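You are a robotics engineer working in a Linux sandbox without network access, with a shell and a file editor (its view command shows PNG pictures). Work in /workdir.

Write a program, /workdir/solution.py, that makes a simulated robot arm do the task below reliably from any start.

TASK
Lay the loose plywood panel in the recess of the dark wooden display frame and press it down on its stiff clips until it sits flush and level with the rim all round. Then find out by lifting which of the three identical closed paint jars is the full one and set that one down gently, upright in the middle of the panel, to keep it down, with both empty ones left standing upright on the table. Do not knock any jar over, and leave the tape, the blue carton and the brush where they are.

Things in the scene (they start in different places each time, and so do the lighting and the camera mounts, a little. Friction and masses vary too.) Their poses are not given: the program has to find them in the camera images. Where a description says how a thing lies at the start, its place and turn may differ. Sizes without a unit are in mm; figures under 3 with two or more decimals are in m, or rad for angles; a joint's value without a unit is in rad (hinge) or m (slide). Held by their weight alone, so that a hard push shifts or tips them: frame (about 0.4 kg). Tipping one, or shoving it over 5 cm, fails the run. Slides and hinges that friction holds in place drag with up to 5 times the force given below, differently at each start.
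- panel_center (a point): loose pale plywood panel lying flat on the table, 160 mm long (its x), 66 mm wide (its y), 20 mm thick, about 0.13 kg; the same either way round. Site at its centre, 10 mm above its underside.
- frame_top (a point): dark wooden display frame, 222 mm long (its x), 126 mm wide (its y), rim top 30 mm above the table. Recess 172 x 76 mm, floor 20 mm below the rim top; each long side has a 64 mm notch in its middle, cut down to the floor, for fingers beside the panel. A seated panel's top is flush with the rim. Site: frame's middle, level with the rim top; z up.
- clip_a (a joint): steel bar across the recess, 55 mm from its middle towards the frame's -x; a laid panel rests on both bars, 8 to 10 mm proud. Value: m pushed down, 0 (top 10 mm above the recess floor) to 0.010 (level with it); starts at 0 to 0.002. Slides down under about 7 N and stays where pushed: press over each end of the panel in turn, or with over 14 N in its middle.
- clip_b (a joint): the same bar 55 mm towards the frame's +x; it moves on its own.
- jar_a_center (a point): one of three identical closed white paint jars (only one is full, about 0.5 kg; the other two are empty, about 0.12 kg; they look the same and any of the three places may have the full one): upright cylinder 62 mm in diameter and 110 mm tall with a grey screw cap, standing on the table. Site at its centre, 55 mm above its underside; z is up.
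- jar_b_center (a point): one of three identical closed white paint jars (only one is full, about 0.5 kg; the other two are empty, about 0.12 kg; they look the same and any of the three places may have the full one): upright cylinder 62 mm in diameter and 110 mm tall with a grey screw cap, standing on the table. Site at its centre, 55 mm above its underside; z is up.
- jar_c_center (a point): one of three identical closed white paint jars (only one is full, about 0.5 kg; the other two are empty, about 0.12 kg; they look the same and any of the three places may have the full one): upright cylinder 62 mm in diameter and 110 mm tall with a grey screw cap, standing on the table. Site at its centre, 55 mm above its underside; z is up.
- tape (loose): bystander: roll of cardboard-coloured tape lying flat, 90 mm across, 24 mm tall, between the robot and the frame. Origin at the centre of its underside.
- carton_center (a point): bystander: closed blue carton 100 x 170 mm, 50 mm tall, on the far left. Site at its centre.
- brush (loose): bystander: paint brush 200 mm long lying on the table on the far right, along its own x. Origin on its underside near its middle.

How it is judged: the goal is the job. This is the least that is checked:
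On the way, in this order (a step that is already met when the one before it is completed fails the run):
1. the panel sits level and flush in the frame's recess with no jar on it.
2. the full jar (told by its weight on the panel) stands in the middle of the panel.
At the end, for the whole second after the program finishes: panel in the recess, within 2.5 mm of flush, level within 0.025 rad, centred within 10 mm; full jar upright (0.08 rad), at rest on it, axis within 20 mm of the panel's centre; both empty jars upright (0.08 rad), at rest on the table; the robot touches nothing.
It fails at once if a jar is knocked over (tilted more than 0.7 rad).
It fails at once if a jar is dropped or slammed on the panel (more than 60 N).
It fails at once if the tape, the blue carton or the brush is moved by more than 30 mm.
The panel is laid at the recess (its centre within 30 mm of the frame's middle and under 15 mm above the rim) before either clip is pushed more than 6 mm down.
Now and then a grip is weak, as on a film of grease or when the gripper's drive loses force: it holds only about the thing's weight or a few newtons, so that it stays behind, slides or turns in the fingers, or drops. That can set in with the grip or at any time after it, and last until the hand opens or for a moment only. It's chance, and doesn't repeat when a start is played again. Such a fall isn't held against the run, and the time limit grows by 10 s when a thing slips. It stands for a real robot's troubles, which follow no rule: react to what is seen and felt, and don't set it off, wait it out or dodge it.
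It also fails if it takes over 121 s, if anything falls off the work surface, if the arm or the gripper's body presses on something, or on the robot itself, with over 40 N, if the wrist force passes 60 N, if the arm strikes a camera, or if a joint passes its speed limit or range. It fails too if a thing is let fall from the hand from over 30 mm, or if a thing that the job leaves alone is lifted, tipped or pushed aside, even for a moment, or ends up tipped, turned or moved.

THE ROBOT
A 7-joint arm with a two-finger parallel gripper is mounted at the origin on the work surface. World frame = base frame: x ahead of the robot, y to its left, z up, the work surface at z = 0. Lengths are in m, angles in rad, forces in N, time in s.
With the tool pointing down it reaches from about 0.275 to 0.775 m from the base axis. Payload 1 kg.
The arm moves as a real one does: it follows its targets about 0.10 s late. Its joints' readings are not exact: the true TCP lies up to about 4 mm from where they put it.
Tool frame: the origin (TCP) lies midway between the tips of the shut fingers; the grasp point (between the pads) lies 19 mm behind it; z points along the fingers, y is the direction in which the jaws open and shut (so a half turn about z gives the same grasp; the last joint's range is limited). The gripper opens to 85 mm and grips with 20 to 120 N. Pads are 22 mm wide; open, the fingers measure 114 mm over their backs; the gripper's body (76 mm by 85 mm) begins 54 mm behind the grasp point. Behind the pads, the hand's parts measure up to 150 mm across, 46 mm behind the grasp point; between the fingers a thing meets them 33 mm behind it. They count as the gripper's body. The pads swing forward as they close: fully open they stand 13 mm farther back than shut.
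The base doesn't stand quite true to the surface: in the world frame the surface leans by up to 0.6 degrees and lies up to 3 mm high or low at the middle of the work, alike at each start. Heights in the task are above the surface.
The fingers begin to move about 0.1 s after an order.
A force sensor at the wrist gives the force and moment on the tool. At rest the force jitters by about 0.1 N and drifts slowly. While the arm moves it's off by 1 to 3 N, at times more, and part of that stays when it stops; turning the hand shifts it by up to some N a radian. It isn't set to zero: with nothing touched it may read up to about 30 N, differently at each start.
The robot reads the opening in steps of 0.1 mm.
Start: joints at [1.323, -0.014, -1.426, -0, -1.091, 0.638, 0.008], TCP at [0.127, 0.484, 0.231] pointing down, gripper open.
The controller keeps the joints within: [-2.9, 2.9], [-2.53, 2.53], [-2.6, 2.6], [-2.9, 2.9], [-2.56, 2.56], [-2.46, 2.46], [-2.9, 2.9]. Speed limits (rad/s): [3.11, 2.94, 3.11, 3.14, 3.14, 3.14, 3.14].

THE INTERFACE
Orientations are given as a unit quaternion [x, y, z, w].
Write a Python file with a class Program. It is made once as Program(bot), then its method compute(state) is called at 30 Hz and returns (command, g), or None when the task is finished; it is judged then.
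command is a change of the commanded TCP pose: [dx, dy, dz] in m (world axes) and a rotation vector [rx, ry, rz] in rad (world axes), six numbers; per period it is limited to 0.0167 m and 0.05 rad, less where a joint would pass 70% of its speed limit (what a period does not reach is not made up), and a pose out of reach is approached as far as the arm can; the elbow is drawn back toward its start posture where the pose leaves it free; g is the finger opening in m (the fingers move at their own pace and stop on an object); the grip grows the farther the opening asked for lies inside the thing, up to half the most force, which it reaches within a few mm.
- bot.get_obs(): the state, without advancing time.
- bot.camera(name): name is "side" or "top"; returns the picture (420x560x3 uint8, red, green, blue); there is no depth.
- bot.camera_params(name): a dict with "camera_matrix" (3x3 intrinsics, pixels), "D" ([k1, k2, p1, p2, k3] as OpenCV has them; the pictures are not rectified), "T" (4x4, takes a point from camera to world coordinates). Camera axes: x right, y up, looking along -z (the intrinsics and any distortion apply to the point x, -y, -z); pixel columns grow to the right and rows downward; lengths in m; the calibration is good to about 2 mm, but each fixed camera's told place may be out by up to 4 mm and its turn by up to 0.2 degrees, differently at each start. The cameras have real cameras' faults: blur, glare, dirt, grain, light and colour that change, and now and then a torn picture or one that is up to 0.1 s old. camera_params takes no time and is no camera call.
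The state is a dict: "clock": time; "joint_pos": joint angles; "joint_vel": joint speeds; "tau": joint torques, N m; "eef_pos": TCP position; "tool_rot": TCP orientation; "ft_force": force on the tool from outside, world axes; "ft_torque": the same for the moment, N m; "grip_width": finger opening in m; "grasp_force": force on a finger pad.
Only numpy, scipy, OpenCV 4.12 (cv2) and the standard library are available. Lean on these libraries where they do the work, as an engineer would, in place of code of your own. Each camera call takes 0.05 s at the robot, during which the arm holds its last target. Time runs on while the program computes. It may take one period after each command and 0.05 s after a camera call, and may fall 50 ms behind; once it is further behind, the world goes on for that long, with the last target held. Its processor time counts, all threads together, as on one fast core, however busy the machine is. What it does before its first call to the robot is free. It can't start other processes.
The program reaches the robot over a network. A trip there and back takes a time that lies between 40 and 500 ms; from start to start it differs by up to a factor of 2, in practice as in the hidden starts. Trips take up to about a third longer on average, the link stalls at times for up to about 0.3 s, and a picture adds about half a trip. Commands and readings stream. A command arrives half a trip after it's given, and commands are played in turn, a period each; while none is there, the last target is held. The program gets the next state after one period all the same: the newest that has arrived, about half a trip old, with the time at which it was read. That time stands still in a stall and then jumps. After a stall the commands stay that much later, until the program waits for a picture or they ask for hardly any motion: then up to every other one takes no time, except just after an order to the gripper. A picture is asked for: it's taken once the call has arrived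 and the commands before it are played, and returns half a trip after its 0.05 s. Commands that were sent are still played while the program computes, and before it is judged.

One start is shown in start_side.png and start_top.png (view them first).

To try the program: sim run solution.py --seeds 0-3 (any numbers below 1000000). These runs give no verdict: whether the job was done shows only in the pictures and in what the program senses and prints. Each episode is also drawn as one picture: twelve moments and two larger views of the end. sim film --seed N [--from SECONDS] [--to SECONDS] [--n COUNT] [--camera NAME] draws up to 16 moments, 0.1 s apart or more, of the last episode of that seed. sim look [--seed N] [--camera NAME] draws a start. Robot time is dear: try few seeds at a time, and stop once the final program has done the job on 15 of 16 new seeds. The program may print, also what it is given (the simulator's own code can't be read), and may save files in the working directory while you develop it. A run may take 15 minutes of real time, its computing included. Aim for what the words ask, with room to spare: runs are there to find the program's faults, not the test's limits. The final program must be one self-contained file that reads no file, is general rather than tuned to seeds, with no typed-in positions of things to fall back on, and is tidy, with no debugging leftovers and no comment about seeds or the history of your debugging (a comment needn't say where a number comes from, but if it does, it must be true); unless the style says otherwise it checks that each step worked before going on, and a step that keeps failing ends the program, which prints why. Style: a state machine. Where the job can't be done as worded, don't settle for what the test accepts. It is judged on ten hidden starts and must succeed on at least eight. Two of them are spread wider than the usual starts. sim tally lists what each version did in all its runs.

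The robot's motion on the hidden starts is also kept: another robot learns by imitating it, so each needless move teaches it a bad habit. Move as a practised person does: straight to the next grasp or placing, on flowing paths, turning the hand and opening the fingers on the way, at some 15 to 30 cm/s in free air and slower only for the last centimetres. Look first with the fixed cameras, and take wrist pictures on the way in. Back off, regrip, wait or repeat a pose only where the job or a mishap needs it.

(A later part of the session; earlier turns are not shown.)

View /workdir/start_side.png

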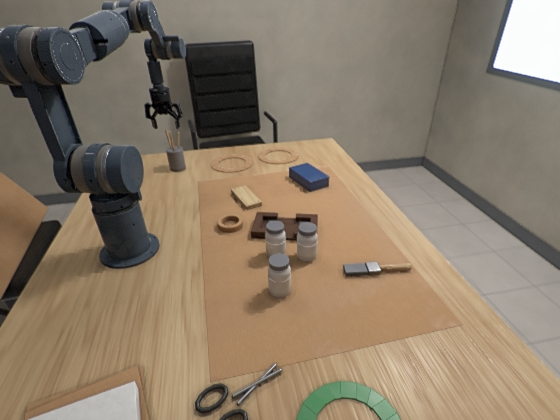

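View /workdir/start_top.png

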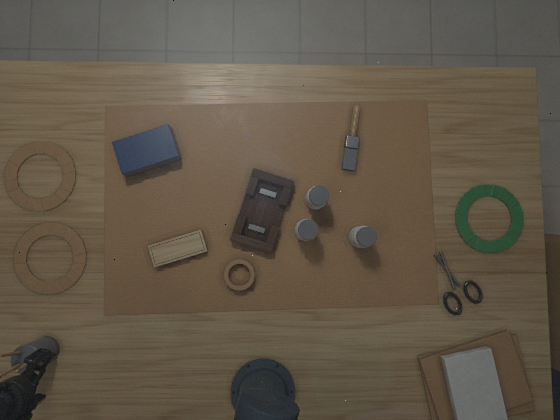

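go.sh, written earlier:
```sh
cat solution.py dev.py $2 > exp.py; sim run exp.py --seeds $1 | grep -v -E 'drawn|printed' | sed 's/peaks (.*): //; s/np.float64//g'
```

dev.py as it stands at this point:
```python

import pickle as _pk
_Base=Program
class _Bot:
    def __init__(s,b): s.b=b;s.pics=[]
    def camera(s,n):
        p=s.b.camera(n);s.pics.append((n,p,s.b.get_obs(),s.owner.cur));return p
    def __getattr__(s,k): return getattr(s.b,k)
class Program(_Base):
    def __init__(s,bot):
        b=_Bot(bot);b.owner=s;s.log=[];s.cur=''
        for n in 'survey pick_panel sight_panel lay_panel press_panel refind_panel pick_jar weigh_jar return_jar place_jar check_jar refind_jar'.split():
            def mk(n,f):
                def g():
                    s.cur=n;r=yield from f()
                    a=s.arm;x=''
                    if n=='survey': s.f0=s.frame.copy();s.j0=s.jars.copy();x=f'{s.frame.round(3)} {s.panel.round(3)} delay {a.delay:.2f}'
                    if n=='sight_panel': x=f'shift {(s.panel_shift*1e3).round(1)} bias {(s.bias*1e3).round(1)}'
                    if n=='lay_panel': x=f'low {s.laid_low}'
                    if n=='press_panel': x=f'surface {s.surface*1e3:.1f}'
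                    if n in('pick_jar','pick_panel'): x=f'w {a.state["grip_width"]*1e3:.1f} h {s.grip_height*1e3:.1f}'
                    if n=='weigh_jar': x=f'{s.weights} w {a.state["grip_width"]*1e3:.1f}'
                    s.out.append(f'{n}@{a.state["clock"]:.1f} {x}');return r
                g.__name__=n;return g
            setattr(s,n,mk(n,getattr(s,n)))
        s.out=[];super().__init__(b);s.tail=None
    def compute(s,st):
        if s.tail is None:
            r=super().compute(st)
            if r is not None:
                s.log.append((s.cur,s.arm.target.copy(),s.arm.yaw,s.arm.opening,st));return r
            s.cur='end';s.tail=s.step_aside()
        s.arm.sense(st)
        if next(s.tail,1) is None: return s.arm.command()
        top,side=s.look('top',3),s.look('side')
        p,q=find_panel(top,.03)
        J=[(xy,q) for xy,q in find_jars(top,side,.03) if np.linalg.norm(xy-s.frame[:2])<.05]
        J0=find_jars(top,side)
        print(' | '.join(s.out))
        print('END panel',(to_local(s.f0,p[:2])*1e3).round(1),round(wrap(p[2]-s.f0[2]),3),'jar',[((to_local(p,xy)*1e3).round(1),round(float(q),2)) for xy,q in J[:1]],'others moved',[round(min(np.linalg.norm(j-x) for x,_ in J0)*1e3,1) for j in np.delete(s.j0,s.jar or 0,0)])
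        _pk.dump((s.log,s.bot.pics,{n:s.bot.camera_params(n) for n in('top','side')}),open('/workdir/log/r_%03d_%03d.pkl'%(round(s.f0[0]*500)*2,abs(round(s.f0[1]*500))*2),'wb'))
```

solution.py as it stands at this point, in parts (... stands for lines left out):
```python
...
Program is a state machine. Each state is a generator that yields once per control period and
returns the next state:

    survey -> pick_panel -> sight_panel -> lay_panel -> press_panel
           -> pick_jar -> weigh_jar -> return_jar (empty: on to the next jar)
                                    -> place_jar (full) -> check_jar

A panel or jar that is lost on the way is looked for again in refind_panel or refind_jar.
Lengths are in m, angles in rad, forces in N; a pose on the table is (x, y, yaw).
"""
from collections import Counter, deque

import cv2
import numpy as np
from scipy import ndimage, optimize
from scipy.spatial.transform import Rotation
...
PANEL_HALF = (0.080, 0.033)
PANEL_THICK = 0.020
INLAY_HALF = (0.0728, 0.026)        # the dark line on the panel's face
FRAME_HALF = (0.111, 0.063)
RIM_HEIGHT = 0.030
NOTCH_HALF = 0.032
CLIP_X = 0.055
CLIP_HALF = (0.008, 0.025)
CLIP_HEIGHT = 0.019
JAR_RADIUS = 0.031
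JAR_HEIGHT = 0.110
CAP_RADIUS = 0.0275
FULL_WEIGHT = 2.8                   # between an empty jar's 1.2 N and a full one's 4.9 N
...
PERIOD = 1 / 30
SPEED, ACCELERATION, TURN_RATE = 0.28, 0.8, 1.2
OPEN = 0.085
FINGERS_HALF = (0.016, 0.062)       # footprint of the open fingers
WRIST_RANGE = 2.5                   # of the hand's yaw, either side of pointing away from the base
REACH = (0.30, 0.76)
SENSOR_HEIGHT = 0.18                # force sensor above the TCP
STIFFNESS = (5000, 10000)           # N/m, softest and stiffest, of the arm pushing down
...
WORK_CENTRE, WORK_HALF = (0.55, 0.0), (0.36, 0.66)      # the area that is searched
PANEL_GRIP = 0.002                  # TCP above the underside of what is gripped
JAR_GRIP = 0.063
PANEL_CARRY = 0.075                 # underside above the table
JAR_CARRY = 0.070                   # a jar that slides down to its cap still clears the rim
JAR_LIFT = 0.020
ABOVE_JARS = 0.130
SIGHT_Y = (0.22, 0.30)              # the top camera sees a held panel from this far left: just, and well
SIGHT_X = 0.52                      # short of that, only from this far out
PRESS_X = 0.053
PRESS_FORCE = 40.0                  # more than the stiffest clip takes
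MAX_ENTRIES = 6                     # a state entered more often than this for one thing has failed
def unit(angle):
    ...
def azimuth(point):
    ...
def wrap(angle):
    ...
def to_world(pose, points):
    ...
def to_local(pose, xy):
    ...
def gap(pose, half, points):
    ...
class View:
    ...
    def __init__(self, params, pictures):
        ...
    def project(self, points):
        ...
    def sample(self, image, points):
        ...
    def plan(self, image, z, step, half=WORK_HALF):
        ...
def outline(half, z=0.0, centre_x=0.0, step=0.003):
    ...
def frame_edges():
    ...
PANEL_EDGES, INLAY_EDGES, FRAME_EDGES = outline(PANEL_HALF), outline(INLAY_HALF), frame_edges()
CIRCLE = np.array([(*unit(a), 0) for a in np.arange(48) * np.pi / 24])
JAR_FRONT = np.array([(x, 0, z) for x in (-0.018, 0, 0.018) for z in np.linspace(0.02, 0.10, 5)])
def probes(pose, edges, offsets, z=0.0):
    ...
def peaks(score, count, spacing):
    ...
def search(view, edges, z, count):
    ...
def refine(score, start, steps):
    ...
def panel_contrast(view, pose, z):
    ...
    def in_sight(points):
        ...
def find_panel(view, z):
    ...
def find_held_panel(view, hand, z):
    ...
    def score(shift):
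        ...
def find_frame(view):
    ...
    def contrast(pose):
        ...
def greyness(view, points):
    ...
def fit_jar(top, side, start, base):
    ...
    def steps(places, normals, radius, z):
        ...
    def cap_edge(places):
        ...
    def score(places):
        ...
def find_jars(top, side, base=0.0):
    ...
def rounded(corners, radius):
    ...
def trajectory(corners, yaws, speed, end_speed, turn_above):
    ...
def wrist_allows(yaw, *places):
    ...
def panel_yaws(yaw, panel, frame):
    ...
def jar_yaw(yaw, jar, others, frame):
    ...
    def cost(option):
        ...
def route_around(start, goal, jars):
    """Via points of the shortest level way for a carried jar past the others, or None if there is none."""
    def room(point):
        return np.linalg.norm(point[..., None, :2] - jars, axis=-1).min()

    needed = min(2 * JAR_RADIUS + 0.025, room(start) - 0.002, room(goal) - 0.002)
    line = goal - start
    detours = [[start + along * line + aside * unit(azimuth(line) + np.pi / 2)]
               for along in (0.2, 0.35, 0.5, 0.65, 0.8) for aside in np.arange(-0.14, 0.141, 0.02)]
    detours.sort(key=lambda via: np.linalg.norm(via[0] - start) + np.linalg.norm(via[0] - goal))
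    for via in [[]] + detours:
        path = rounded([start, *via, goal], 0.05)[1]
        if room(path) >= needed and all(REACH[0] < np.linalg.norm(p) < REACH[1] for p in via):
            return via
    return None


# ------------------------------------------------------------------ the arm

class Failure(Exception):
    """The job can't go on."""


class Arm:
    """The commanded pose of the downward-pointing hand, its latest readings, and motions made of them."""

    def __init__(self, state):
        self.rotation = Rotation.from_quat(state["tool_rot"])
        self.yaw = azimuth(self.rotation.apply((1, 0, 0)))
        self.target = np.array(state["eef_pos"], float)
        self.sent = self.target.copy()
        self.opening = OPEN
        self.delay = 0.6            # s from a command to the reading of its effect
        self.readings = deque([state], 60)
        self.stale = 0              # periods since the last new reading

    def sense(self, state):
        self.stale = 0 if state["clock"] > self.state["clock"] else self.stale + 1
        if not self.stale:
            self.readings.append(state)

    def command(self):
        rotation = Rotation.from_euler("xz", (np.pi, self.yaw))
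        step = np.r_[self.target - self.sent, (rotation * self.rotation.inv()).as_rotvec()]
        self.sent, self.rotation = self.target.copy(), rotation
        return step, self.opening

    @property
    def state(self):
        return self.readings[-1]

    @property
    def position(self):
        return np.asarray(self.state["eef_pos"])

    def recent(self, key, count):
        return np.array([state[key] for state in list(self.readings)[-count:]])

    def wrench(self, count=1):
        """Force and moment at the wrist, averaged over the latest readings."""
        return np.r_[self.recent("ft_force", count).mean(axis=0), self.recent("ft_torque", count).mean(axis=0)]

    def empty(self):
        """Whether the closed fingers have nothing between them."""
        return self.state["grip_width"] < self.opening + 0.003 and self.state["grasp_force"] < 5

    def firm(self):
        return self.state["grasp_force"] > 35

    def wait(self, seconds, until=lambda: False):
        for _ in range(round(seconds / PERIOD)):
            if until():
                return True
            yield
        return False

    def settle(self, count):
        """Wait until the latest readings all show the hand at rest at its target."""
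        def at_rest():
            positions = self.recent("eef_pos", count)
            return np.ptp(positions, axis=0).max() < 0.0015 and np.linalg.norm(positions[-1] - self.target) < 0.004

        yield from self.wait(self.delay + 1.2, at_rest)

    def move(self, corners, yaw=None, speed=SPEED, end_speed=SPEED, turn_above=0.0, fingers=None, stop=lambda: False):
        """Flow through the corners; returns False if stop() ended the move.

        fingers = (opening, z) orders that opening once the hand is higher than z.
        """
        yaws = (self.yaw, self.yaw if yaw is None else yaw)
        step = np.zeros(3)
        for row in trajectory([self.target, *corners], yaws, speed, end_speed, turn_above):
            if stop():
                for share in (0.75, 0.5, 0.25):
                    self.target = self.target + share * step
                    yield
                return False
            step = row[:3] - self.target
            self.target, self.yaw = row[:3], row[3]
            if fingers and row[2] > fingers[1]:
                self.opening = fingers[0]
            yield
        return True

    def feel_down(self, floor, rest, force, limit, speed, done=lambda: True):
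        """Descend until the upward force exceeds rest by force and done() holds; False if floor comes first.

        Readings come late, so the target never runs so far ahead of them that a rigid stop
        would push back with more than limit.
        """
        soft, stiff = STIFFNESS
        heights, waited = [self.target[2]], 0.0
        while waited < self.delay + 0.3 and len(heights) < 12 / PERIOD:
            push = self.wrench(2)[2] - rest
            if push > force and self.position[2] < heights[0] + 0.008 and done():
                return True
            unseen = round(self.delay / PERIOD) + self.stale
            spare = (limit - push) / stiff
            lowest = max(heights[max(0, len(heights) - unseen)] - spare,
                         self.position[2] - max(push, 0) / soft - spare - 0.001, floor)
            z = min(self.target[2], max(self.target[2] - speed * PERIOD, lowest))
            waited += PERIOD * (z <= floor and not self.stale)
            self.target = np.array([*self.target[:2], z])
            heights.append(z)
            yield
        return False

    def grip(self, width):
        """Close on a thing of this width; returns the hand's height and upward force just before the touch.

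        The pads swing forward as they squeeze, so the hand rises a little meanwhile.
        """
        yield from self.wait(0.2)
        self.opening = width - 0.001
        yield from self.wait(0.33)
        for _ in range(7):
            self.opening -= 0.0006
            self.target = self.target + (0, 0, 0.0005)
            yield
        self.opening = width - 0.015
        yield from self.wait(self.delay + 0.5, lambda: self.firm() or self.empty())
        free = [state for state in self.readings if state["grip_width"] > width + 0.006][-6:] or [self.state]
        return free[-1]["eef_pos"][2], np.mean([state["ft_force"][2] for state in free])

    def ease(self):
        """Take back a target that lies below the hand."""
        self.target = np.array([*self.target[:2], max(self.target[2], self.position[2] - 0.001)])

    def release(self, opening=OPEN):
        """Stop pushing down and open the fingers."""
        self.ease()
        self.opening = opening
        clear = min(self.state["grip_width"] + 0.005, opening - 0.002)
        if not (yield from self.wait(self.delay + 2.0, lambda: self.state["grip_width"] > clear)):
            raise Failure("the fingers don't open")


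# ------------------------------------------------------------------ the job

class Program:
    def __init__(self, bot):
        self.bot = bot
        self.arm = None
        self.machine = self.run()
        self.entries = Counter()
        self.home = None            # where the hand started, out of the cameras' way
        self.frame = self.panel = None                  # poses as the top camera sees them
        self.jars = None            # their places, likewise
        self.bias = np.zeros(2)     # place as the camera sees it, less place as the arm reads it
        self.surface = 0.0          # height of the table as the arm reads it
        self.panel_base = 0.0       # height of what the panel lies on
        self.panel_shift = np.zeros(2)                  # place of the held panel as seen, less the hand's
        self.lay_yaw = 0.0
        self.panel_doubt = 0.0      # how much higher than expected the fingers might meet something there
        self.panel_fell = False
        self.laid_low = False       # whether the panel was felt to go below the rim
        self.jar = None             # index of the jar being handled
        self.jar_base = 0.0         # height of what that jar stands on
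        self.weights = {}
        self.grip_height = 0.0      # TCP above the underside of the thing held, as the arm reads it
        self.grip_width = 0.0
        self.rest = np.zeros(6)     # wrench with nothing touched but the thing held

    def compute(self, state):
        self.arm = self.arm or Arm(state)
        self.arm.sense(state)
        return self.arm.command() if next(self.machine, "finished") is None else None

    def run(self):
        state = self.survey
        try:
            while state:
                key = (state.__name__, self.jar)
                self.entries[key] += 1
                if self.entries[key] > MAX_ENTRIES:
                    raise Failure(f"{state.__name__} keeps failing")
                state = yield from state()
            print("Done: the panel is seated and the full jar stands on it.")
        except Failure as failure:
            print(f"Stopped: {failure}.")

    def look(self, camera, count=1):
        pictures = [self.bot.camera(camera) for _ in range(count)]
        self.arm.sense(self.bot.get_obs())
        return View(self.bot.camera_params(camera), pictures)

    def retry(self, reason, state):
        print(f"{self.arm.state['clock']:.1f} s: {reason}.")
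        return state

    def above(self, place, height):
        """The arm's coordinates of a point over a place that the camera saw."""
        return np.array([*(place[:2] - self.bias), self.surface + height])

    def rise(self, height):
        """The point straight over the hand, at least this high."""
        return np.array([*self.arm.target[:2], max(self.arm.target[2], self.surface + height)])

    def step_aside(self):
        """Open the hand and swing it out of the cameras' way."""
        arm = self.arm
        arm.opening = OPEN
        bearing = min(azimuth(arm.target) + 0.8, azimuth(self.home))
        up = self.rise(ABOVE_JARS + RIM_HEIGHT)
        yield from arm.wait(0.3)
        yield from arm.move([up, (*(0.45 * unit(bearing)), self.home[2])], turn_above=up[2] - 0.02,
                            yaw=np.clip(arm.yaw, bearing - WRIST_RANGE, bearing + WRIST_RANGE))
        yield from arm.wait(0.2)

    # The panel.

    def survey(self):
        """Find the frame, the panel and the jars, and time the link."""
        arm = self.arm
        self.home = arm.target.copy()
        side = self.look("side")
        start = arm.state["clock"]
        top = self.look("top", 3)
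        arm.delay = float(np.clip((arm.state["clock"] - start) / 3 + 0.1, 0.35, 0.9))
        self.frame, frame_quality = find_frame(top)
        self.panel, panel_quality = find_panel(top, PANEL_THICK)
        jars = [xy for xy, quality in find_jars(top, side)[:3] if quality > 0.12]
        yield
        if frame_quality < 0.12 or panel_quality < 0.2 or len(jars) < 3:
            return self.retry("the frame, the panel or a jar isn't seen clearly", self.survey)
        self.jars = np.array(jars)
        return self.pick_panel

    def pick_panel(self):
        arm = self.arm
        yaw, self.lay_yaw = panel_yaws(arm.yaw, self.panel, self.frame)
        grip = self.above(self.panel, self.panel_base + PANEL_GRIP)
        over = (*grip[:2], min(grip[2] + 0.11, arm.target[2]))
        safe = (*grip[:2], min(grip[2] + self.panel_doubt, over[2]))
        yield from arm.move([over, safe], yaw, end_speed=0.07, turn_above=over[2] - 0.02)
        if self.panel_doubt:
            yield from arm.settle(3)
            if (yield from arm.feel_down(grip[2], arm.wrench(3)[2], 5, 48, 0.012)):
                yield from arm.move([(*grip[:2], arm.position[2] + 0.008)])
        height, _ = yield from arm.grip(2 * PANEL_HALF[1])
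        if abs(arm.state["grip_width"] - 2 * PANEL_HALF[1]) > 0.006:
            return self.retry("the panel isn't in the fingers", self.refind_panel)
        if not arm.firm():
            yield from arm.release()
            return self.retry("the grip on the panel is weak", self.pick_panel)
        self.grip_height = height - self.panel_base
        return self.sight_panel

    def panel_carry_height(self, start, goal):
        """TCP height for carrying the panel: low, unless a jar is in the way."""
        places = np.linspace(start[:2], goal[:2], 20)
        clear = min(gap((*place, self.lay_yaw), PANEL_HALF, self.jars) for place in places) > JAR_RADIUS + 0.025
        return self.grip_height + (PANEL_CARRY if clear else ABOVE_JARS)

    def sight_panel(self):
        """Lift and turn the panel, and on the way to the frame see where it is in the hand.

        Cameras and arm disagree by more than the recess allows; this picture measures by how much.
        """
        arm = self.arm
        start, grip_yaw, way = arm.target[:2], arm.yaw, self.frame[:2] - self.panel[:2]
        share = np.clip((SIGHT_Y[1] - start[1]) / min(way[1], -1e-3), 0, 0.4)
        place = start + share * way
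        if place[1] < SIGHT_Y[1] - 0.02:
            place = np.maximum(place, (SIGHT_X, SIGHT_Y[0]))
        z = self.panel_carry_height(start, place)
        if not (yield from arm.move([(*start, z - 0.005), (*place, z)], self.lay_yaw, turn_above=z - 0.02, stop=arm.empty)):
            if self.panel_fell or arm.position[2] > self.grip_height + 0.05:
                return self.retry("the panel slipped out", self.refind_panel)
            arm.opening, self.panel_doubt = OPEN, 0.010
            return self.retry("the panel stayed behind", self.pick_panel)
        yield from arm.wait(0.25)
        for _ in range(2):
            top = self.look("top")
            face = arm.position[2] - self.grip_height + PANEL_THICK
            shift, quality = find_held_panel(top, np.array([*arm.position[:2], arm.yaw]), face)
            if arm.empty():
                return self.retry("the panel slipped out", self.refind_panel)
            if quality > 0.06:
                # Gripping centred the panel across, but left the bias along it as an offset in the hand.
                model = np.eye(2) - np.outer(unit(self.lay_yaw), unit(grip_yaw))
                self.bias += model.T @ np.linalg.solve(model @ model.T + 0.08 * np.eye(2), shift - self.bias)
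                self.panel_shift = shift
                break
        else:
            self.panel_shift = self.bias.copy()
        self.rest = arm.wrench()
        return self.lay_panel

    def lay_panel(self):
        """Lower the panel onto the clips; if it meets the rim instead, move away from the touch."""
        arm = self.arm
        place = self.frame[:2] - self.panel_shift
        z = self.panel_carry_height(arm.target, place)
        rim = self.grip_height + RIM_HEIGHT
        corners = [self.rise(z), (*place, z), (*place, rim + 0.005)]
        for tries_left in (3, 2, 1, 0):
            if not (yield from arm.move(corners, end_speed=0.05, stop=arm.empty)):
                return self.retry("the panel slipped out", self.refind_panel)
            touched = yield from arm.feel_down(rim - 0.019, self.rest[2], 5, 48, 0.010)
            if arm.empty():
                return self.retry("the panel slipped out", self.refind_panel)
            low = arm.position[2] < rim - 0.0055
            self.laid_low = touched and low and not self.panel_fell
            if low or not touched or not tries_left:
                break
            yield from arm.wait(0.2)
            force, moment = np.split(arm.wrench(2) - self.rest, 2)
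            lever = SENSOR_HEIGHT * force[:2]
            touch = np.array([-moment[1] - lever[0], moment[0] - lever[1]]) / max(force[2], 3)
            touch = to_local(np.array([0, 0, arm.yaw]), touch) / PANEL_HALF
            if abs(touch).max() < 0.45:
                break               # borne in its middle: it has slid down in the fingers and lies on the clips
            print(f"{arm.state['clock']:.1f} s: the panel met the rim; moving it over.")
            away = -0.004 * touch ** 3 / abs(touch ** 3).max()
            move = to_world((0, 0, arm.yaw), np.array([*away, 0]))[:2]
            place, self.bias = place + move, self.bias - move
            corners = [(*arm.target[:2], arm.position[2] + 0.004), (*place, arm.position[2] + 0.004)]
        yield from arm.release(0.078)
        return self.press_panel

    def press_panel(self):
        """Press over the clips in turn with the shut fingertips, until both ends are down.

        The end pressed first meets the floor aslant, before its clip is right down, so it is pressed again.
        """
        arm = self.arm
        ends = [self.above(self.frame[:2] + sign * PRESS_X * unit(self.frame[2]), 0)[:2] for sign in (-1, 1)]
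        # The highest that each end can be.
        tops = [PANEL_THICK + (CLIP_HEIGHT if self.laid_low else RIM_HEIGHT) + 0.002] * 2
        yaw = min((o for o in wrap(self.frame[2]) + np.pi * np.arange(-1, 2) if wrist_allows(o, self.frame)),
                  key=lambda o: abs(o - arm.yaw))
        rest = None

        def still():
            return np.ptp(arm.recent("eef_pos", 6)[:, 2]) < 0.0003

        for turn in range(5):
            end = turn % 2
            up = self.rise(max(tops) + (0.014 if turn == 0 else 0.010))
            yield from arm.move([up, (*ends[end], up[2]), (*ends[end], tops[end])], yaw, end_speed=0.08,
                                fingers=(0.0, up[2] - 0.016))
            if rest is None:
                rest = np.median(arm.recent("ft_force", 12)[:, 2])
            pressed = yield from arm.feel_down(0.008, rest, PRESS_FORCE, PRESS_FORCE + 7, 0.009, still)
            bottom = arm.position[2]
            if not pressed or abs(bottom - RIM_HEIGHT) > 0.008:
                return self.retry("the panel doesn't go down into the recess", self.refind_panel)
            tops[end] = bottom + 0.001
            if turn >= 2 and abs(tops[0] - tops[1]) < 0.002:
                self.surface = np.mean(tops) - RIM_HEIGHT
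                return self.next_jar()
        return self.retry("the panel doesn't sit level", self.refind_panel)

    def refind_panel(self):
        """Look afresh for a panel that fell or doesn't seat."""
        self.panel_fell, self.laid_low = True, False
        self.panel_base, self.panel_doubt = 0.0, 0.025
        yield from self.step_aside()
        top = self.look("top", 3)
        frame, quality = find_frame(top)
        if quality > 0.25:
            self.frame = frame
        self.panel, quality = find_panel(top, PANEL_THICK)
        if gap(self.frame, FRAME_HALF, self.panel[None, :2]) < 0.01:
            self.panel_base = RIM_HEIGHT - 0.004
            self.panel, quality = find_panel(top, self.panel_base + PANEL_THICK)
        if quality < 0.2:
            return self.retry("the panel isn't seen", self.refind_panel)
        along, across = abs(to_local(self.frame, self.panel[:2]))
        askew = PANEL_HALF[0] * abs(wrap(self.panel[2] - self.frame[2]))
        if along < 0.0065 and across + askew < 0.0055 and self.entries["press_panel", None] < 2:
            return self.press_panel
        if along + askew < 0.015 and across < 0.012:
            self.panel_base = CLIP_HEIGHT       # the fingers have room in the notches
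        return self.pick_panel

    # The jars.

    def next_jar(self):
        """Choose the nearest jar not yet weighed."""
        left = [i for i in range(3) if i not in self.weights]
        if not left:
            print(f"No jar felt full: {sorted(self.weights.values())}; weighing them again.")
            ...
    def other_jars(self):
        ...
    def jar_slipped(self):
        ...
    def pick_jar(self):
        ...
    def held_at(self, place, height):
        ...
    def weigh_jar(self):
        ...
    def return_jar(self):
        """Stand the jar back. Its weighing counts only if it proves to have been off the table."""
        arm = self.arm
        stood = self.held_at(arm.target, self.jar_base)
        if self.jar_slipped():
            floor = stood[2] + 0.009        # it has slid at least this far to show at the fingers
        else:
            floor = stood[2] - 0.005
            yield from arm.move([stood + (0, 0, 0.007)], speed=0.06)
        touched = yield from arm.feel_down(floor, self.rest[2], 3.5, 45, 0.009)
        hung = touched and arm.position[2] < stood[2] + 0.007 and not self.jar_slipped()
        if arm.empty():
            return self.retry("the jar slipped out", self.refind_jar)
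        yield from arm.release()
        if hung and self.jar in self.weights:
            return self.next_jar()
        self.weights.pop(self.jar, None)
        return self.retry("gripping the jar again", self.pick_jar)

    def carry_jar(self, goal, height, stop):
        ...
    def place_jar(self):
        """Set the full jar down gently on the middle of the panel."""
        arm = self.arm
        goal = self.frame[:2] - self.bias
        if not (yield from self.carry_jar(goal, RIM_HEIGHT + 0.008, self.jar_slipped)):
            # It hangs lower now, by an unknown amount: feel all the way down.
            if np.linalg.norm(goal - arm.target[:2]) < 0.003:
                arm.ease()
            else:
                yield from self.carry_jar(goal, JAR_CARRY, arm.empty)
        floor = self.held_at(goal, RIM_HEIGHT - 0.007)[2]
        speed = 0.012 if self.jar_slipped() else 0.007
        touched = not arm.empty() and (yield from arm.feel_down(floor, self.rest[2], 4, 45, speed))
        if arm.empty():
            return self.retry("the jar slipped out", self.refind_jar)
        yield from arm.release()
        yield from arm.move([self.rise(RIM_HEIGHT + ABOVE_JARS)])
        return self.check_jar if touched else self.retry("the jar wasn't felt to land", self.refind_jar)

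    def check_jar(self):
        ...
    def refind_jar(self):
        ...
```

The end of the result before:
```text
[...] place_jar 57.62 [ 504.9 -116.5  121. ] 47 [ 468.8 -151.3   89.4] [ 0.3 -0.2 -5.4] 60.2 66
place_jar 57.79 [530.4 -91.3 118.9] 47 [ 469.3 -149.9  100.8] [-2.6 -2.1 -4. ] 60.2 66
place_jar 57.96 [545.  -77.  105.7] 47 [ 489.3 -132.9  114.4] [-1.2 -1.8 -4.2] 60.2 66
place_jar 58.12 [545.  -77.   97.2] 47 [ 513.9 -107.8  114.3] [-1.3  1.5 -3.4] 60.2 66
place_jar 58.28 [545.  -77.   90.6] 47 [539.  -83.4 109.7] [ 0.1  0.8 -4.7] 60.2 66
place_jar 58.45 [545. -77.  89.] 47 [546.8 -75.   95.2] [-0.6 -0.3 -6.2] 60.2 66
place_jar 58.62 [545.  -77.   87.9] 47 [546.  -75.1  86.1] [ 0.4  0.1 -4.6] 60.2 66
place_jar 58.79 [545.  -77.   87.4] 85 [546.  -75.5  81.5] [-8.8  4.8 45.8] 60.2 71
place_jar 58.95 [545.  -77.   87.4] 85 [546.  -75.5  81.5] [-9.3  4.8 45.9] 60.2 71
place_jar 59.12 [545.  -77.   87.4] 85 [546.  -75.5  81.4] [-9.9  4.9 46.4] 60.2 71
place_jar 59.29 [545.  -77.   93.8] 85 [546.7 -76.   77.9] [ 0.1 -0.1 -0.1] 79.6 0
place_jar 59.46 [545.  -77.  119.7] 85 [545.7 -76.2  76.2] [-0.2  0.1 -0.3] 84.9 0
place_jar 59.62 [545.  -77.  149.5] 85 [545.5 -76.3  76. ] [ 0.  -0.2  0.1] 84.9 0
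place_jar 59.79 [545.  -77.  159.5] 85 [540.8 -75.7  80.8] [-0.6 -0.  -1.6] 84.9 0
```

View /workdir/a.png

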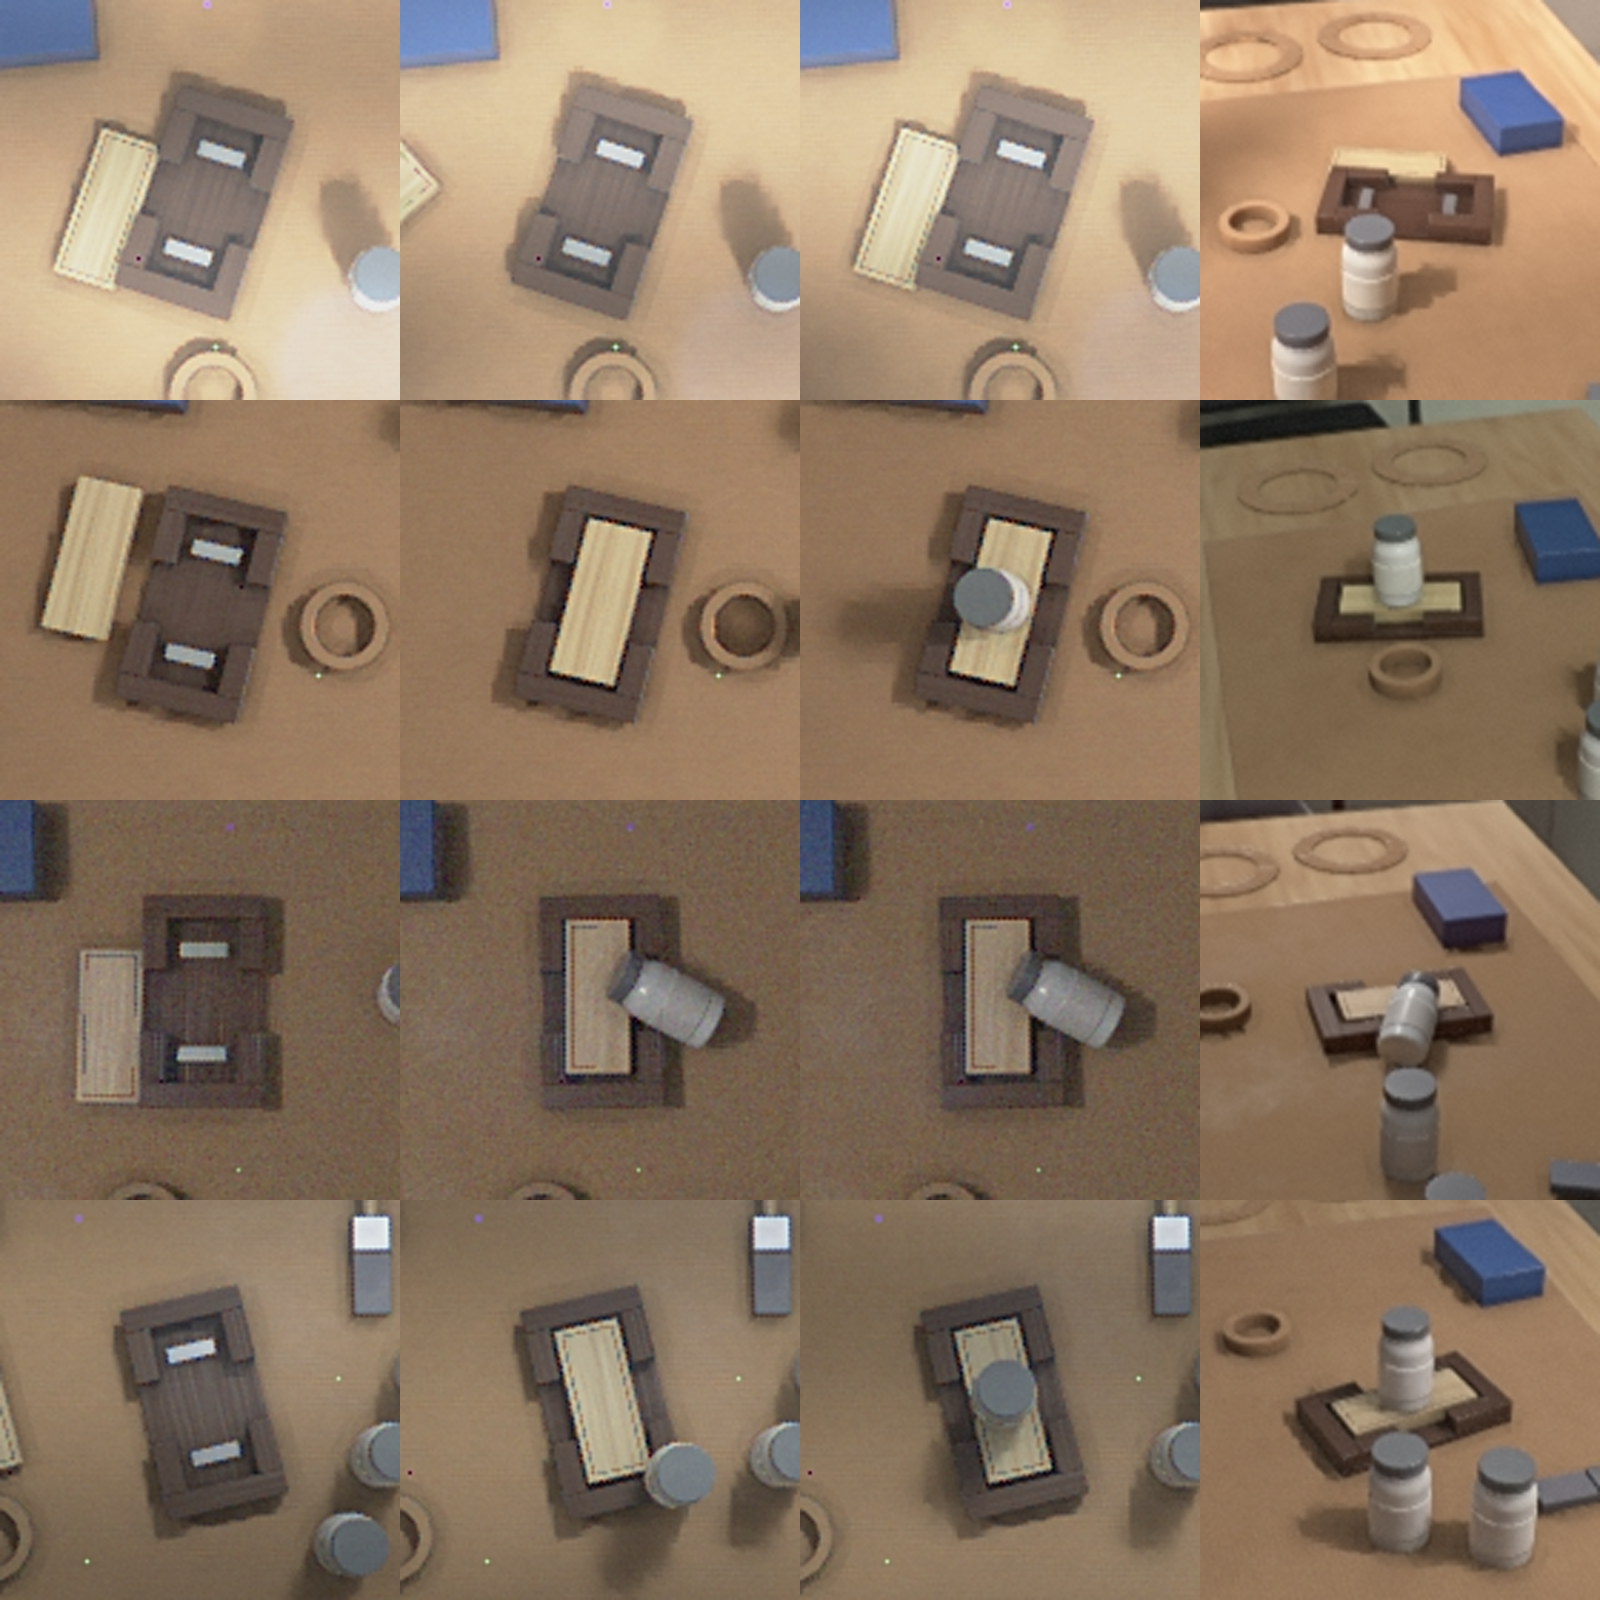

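```bash
cd /workdir; python3 - <<'E'
import pickle,numpy as np,glob
np.set_printoptions(precision=2,suppress=True,linewidth=170)
for f in glob.glob('log/r_*'):
    L,P,par=pickle.load(open(f,'rb'))
    p=np.array([l[1] for l in L]);y=np.array([l[2] for l in L])
    d=np.linalg.norm(np.diff(p,axis=0),axis=1);dy=abs(np.diff(y));print(f,round(d.max()*1e3,1),L[d.argmax()][0],round(dy.max(),3),L[dy.argmax()][0],abs(np.array([l[4]['joint_pos'] for l in L])).max(0))
L,P,par=pickle.load(open('log/r_542_074.pkl','rb'))
for i,(tag,pos,yaw,g,st) in enumerate(L):
    if 46<st['clock']<54 and i%4==0: print(tag,round(st['clock'],2),pos*1e3,round(yaw,2),st['eef_pos']*1e3,st['joint_pos'])
E
```

```text
log/r_530_054.pkl 9.3 pick_panel 0.04 sight_panel [1.32 0.38 1.81 0.   1.1  0.64 1.07]
log/r_574_042.pkl 9.3 press_panel 0.04 pick_panel [1.32 0.67 1.73 0.   1.12 0.79 0.84]
log/r_470_164.pkl 9.3 refind_jar 0.04 sight_panel [1.32 0.73 1.84 0.   1.23 0.76 1.37]
log/r_542_096.pkl 9.3 pick_panel 0.04 pick_panel [1.32 0.71 1.7  0.   1.09 0.82 1.07]
log/r_620_006.pkl 9.3 press_panel 0.04 sight_panel [1.32 0.62 1.66 0.   1.09 0.75 0.64]
log/r_478_070.pkl 9.3 pick_panel 0.04 pick_panel [1.32 0.26 1.91 0.   1.1  0.64 0.94]
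log/r_548_080.pkl 9.3 lay_panel 0.04 sight_panel [1.32 0.54 1.62 0.   1.17 0.64 1.45]
log/r_658_092.pkl 9.3 press_panel 0.04 sight_panel [1.32 0.77 1.74 0.   1.1  0.74 0.85]
log/r_542_074.pkl 29.2 place_jar 0.041 sight_panel [1.32 0.5  1.79 0.   1.19 0.64 1.26]
log/r_508_028.pkl 9.3 pick_panel 0.04 sight_panel [1.32 0.67 1.84 0.   1.17 0.87 0.88]
log/r_562_084.pkl 9.3 press_panel 0.039 sight_panel [1.32 0.65 1.65 0.   1.09 0.77 0.74]
log/r_574_096.pkl 30.7 place_jar 0.04 pick_panel [1.32 0.51 1.62 0.   1.16 0.64 1.  ]
place_jar 46.02 [ 414.09 -213.46  128.81] 0.25 [ 402.81 -225.24   84.  ] [-0.5  -0.05 -1.77  0.   -1.04  0.39 -0.76]
place_jar 46.15 [ 433.95 -192.76  133.31] 0.25 [ 400.58 -224.01   87.02] [-0.5  -0.06 -1.77  0.   -1.04  0.39 -0.76]
place_jar 46.28 [ 454.14 -171.71  133.38] 0.25 [ 400.89 -223.73  105.45] [-0.5  -0.07 -1.74  0.   -1.06  0.42 -0.76]
place_jar 46.41 [ 474.33 -150.67  133.38] 0.25 [ 411.15 -218.95  128.55] [-0.48 -0.08 -1.7   0.   -1.07  0.45 -0.73]
place_jar 46.55 [ 494.52 -129.62  133.38] 0.25 [ 431.97 -197.52  141.15] [-0.42 -0.07 -1.67  0.   -1.07  0.47 -0.67]
place_jar 46.68 [ 514.71 -108.58  133.3 ] 0.25 [ 451.39 -175.18  140.53] [-0.36 -0.04 -1.64  0.   -1.06  0.48 -0.62]
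place_jar 46.81 [534.62 -87.83 130.09] 0.25 [ 469.87 -155.12  139.87] [-0.31 -0.01 -1.61  0.   -1.04  0.49 -0.57]
place_jar 46.95 [544.94 -77.07 118.52] 0.25 [ 492.09 -132.91  140.93] [-0.26  0.04 -1.57  0.   -1.02  0.51 -0.51]
place_jar 47.08 [545.   -77.   110.98] 0.25 [ 511.01 -113.09  141.09] [-0.21  0.08 -1.53  0.   -1.01  0.52 -0.47]
place_jar 47.21 [545.   -77.   106.67] 0.25 [531.51 -92.19 139.62] [-0.17  0.12 -1.48  0.   -0.98  0.54 -0.42]
refind_jar 47.34 [545.   -77.   135.58] 0.25 [546.38 -77.17 130.66] [-0.13  0.17 -1.46  0.   -0.96  0.54 -0.39]
refind_jar 47.48 [545.   -77.   135.58] 0.25 [547.04 -75.54 117.9 ] [-0.13  0.18 -1.47  0.   -0.95  0.53 -0.39]
refind_jar 47.62 [545.   -77.   137.38] 0.25 [545.54 -75.37 110.73] [-0.13  0.19 -1.48  0.   -0.95  0.53 -0.39]
refind_jar 47.75 [544.56 -76.18 150.7 ] 0.25 [543.6  -75.63 116.7 ] [-0.13  0.18 -1.47  0.   -0.96  0.54 -0.39]
refind_jar 47.88 [535.41 -59.14 161.53] 0.25 [545.78 -76.34 121.82] [-0.13  0.18 -1.46  0.   -0.96  0.54 -0.39]
refind_jar 48.01 [519.17 -28.89 169.17] 0.25 [544.43 -76.32 122.52] [-0.13  0.18 -1.46  0.   -0.96  0.54 -0.39]
refind_jar 48.14 [501.83   3.4  175.69] 0.25 [543.08 -76.18 132.1 ] [-0.13  0.17 -1.45  0.   -0.97  0.56 -0.39]
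refind_jar 48.28 [484.49  35.7  182.21] 0.25 [540.3  -65.82 150.59] [-0.11  0.14 -1.44  0.   -0.99  0.56 -0.36]
refind_jar 48.42 [467.16  67.99 188.73] 0.25 [525.3  -36.83 161.44] [-0.06  0.08 -1.48  0.   -1.02  0.56 -0.31]
refind_jar 48.55 [449.82 100.29 195.25] 0.25 [506.73  -3.48 167.34] [-0.    0.02 -1.53  0.   -1.05  0.55 -0.25]
refind_jar 48.67 [432.48 132.58 201.77] 0.25 [490.43  27.13 173.47] [ 0.06 -0.03 -1.56  0.   -1.07  0.54 -0.19]
refind_jar 48.82 [415.14 164.88 208.28] 0.25 [472.08  61.66 180.49] [ 0.14 -0.08 -1.59  0.   -1.09  0.53 -0.11]
refind_jar 48.94 [397.8  197.17 214.8 ] 0.25 [455.79  92.1  186.61] [ 0.21 -0.12 -1.61  0.   -1.11  0.53 -0.04]
refind_jar 49.08 [380.46 229.47 221.32] 0.25 [437.59 126.69 193.54] [ 0.29 -0.15 -1.62  0.   -1.13  0.53  0.04]
refind_jar 49.22 [365.68 256.99 226.87] 0.25 [421.32 159.61 200.1 ] [ 0.37 -0.17 -1.63  0.   -1.14  0.53  0.12]
refind_jar 49.35 [357.45 272.33 229.97] 0.25 [402.73 191.62 204.71] [ 0.45 -0.18 -1.63  0.   -1.15  0.53  0.2 ]
refind_jar 49.48 [355.59 275.78 230.67] 0.25 [383.82 223.19 209.11] [ 0.53 -0.18 -1.62  0.   -1.16  0.54  0.28]
refind_jar 49.62 [355.59 275.78 230.67] 0.25 [368.58 252.81 217.92] [ 0.61 -0.18 -1.6   0.   -1.16  0.55  0.36]
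pick_jar 52.02 [356.59 272.   230.04] 0.25 [355.74 276.14 218.83] [ 0.67 -0.16 -1.58 -0.   -1.15  0.57  0.42]
pick_jar 52.16 [361.04 255.24 227.25] 0.26 [355.74 276.15 218.81] [ 0.67 -0.16 -1.58 -0.   -1.15  0.57  0.42]
pick_jar 52.29 [369.01 225.14 222.23] 0.28 [355.75 276.15 218.82] [ 0.67 -0.16 -1.58 -0.   -1.15  0.57  0.42]
pick_jar 52.42 [378.4  189.72 216.34] 0.33 [356.41 275.05 218.63] [ 0.67 -0.16 -1.58 -0.   -1.15  0.57  0.41]
pick_jar 52.56 [387.78 154.31 210.44] 0.39 [360.95 260.5  215.06] [ 0.63 -0.17 -1.6  -0.   -1.16  0.56  0.37]
pick_jar 52.69 [397.17 118.89 204.54] 0.46 [368.29 231.41 210.05] [ 0.57 -0.2  -1.63 -0.   -1.17  0.54  0.29]
pick_jar 52.83 [406.56  83.47 198.65] 0.54 [377.73 195.51 204.38] [ 0.49 -0.23 -1.67 -0.   -1.18  0.53  0.16]
pick_jar 52.96 [415.94  48.05 192.75] 0.63 [386.78 161.49 198.9 ] [ 0.41 -0.25 -1.7  -0.   -1.19  0.51  0.03]
pick_jar 53.08 [425.33  12.64 186.85] 0.71 [395.64 128.67 193.56] [ 0.32 -0.26 -1.71 -0.   -1.19  0.5  -0.12]
pick_jar 53.23 [434.71 -22.78 180.96] 0.79 [404.25  90.4  187.68] [ 0.23 -0.26 -1.73 -0.   -1.19  0.49 -0.3 ]
pick_jar 53.36 [444.1  -58.2  175.06] 0.86 [413.76  54.93 184.33] [ 0.14 -0.26 -1.73 -0.   -1.18  0.48 -0.47]
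pick_jar 53.49 [453.49 -93.62 169.16] 0.91 [421.57  19.39 176.61] [ 0.06 -0.23 -1.73 -0.   -1.17  0.48 -0.64]
pick_jar 53.62 [ 462.69 -128.35  160.39] 0.94 [428.65 -13.67 169.01] [-0.02 -0.21 -1.72 -0.   -1.15  0.48 -0.79]
pick_jar 53.76 [ 468.44 -150.06  137.93] 0.95 [439.85 -51.16 163.07] [-0.11 -0.16 -1.7  -0.   -1.13  0.48 -0.95]
pick_jar 53.89 [ 468.92 -151.86  113.06] 0.95 [449.89 -86.53 157.3 ] [-0.18 -0.12 -1.67 -0.   -1.1   0.49 -1.08]
```

```bash
cd /workdir; python3 - <<'E'
s=open('solution.py').read()
def rep(a,b):
    global s
    assert s.count(a)==1,(s.count(a),a)
    s=s.replace(a,b)
rep('''    def command(self):
        rotation = Rotation.from_euler("xz", (np.pi, self.yaw))
        step = np.r_[self.target - self.sent, (rotation * self.rotation.inv()).as_rotvec()]
        self.sent, self.rotation = self.target.copy(), rotation
        return step, self.opening
''','''    def command(self):
        """The next step towards the target, no longer than the controller takes in full."""
        shift = self.target - self.sent
        turn = (Rotation.from_euler("xz", (np.pi, self.yaw)) * self.rotation.inv()).as_rotvec()
        shift, turn = (step * limit / max(np.linalg.norm(step), limit) for step, limit in ((shift, 0.010), (turn, 0.045)))
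        self.sent, self.rotation = self.sent + shift, Rotation.from_rotvec(turn) * self.rotation
        return np.r_[shift, turn], self.opening
''')
rep('''speed, done=lambda: True):
        """Descend until the upward force exceeds rest by force and done() holds; False if floor comes first.
''','''speed, done=lambda: True, stop=lambda: False):
        """Descend until the upward force exceeds rest by force and done(); False if floor or stop() comes first.
''')
rep("len(heights) < 12 / PERIOD:","len(heights) < 12 / PERIOD and not stop():")
rep("5, 48, 0.010)","5, 48, 0.010, stop=arm.empty)")
rep("3.5, 45, 0.009)","3.5, 45, 0.009, stop=arm.empty)")
rep("""        touched = not arm.empty() and (yield from arm.feel_down(floor, self.rest[2], 4, 45, speed))
""","""        touched = yield from arm.feel_down(floor, self.rest[2], 4, 45, speed, stop=arm.empty)
""")
rep("""        if gap(self.frame, FRAME_HALF, self.panel[None, :2]) < 0.01:
            self.panel_base""","""        on_frame = gap(self.frame, FRAME_HALF, self.panel[None, :2]) == 0
        if on_frame:
            self.panel_base""")
rep("""            return self.retry("the panel isn't seen", self.refind_panel)
""","""            return self.retry("the panel isn't seen", self.refind_panel)
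        if not on_frame:
            cramped = gap(self.frame, FRAME_HALF, self.finger_places()) < 0.003
            return self.retry("the panel lies against the frame", self.free_panel) if cramped else self.pick_panel
""")
rep("""    # The jars.
""","""    def finger_places(self):
        \"\"\"The outer corners of the open fingertips when they straddle the panel.\"\"\"
        corners = [(x, y, 0) for x in (-0.011, 0.011) for y in (-0.051, 0.051)]
        return to_world(self.panel, np.array(corners))[:, :2]

    def free_panel(self):
        \"\"\"Slide the panel away from the frame under the shut fingertips, until a finger fits between.\"\"\"
        arm = self.arm
        centre = to_local(self.frame, self.panel[:2])
        away = unit(self.frame[2] + azimuth(centre - centre.clip(np.negative(FRAME_HALF), FRAME_HALF)))
        distance = next(d for d in np.arange(1, 20) * 0.005
                        if gap(self.frame, FRAME_HALF, self.finger_places() + d * away) > 0.008)
        start = self.above(self.panel, RIM_HEIGHT + PANEL_THICK)
        arm.opening = 0.0
        yield from arm.move([start + (0, 0, 0.06), start], end_speed=0.07)
        yield from arm.settle(3)
        if (yield from arm.feel_down(PANEL_THICK - 0.010, arm.wrench(3)[2], 4, 48, 0.010)):
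            yield from arm.move([(*(start[:2] + distance * away), arm.position[2] - 0.0015)], speed=0.04)
        arm.ease()
        return self.refind_panel

    # The jars.
""")
rep("""        arm.opening = OPEN
        bearing""","""        bearing""")
rep("""        yield from arm.wait(0.3)
        yield from arm.move([up,""","""        if arm.opening > 0:
            arm.opening = OPEN
            yield from arm.wait(0.3)
        yield from arm.move([up,""")
rep("""turn_above=up[2] - 0.02,
                            yaw=""","""turn_above=up[2] - 0.02,
                            fingers=(OPEN, up[2] - 0.05), yaw=""")
rep("A panel or jar that is lost on the way is looked for again in refind_panel or refind_jar.\n","A panel or jar that is lost on the way is looked for again in refind_panel or refind_jar;\nfree_panel slides a panel that fell against the frame clear of it.\n")
open('solution.py','w').write(s)
E
sed -i "s/refind_panel pick_jar/refind_panel free_panel pick_jar/" dev.py
bash go.sh 11-11 inj1.py;  bash go.sh 14-15 inj1.py
cat > a8.py <<'E'
import pickle,numpy as np,glob
for f in glob.glob('log/r_*'):
    L,P,par=pickle.load(open(f,'rb'))
    S=[l[4] for l in L if l[0]=='press_panel']
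    if not S: continue
    z=np.array([s['eef_pos'][2] for s in S]);F=np.array([s['ft_force'][2] for s in S]);F-=np.median(F[8:30])
    m=(z[:-4]-z[4:]>.0004)&(F[:-4]>5)&(z[4:]>.032)
    J=[l[4]['ft_force'][2] for l in L if l[0]=='place_jar']
    print(f,np.percentile(F[:-4][m],[25,75]).round(),F.max().round(),'jar push',round(max(J)-J[0]) if J else None)
E
python3 a8.py
```

```text
seed 11: ran (78.9 s, 4.07 s of it while the program computed)
  {'wrist_N': 47.28, 'joint_speed': 0.41}
    9.1 s: the panel slipped out.
    13.1 s: the panel lies against the frame.
    56.3 s: the jar slipped out.
    60.5 s: the jar isn't seen standing upright.
    64.0 s: the jar isn't seen standing upright.
    66.5 s: the jar isn't seen standing upright.
    69.1 s: the jar isn't seen standing upright.
    71.7 s: the jar isn't seen standing upright.
    74.3 s: the jar isn't seen standing upright.
    Stopped: refind_jar keeps failing.
    survey@2.2 [0.549 0.08  2.811] [0.539 0.335 2.309] delay 0.53 | pick_panel@6.0 w 64.9 h 3.2 | sight_panel@7.7 shift [-0.2  1.1] bias [-0.8  0.9] | lay_panel@9.1 low False | refind_panel@13.1  | free_panel@20.4  | refind_panel@24.2  | pick_panel@31.9 w 64.9 h 2.5 | sight_panel@33.7 shift [-0.8  0.9] bias [-0.8  0.9] | lay_panel@37.8 low False | press_panel@51.1 surface 0.0 | pick_jar@53.9 w 59.9 h 64.1 | weigh_jar@54.8 {0: 4.47} w 58.9 | place_jar@56.3  | refind_jar@60.5  | refind_jar@64.0  | refind_jar@66.5  | refind_jar@69.1  | refind_jar@71.7  | refind_jar@74.3 
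    END panel [-2.8  1.5] -0.002 jar [] others moved [(0.2), (0.0)]
1 run
seed 14: ran (67.1 s, 1.93 s of it while the program computed)
  {'wrist_N': 45.91, 'joint_speed': 0.39}
    9.3 s: the panel slipped out.
    47.2 s: the jar slipped out.
    Done: the panel is seated and the full jar stands on it.
    survey@2.5 [ 0.541 -0.073  0.254] [0.553 0.277 1.024] delay 0.59 | pick_panel@6.0 w 65.1 h 3.3 | sight_panel@7.9 shift [-5.6  3.3] bias [-3.5  4. ] | lay_panel@9.3 low False | refind_panel@13.3  | pick_panel@20.9 w 65.1 h 2.5 | sight_panel@22.5 shift [-3.5  3.6] bias [-3.4  3.7] | lay_panel@27.4 low False | press_panel@42.0 surface -0.5 | pick_jar@44.6 w 60.1 h 63.9 | weigh_jar@45.6 {0: 4.96} w 58.9 | place_jar@47.2  | refind_jar@51.6  | pick_jar@55.2 w 60.1 h 64.2 | weigh_jar@56.1 {0: 4.77} w 58.9 | place_jar@60.2  | check_jar@60.8 
    END panel [1.8 0.1] -0.01 jar [(array([-0.5, -0.8]), 0.35)] others moved [(0.1), (0.0)]
seed 15: ran (83.26 s, 4.0 s of it while the program computed)
  {'wrist_N': 50.14, 'joint_speed': 0.38}
    10.0 s: the panel slipped out.
    13.8 s: the panel lies against the frame.
    61.4 s: the jar slipped out.
    65.4 s: the jar isn't seen standing upright.
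    69.0 s: the jar isn't seen standing upright.
    71.5 s: the jar isn't seen standing upright.
    73.8 s: the jar isn't seen standing upright.
    76.3 s: the jar isn't seen standing upright.
    78.7 s: the jar isn't seen standing upright.
    Stopped: refind_jar keeps failing.
    survey@2.1 [ 0.542 -0.021  2.823] [0.475 0.191 2.04 ] delay 0.49 | pick_panel@5.5 w 65.1 h 3.1 | sight_panel@8.6 shift [-4.5  5.4] bias [-0.8  3.9] | lay_panel@10.0 low False | refind_panel@13.8  | free_panel@20.5  | refind_panel@24.2  | pick_panel@31.4 w 65.1 h 2.6 | sight_panel@33.5 shift [-1.2  3.7] bias [-0.9  3.6] | lay_panel@37.6 low False | press_panel@50.5 surface -0.3 | pick_jar@53.2 w 59.5 h 64.3 | weigh_jar@54.1 {2: 1.1} w 58.6 | return_jar@56.3  | pick_jar@58.9 w 60.1 h 64.0 | weigh_jar@59.8 {2: 1.1, 1: 4.67} w 58.8 | place_jar@61.4  | refind_jar@65.4  | refind_jar@69.0  | refind_jar@71.5  | refind_jar@73.8  | refind_jar@76.3  | refind_jar@78.7 
    END panel [-3.7 -1.2] 0.006 jar [] others moved [(0.1), (2.7)]
2 run
log/r_530_054.pkl [10. 14.] 45.0 jar push 16
log/r_574_042.pkl [10. 11.] 44.0 jar push 18
log/r_470_164.pkl [11. 12.] 44.0 jar push 26
log/r_542_020.pkl [10. 12.] 48.0 jar push 6
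log/r_542_096.pkl [10. 14.] 44.0 jar push 20
log/r_620_006.pkl [10. 12.] 46.0 jar push 19
log/r_478_070.pkl [10. 12.] 46.0 jar push 18
log/r_548_080.pkl [ 9. 13.] 45.0 jar push 7
log/r_658_092.pkl [13. 15.] 42.0 jar push 16
log/r_542_074.pkl [10. 14.] 45.0 jar push 21
log/r_508_028.pkl [10. 14.] 47.0 jar push 21
log/r_562_084.pkl [10. 10.] 44.0 jar push 27
log/r_574_096.pkl [13. 15.] 42.0 jar push 7
```

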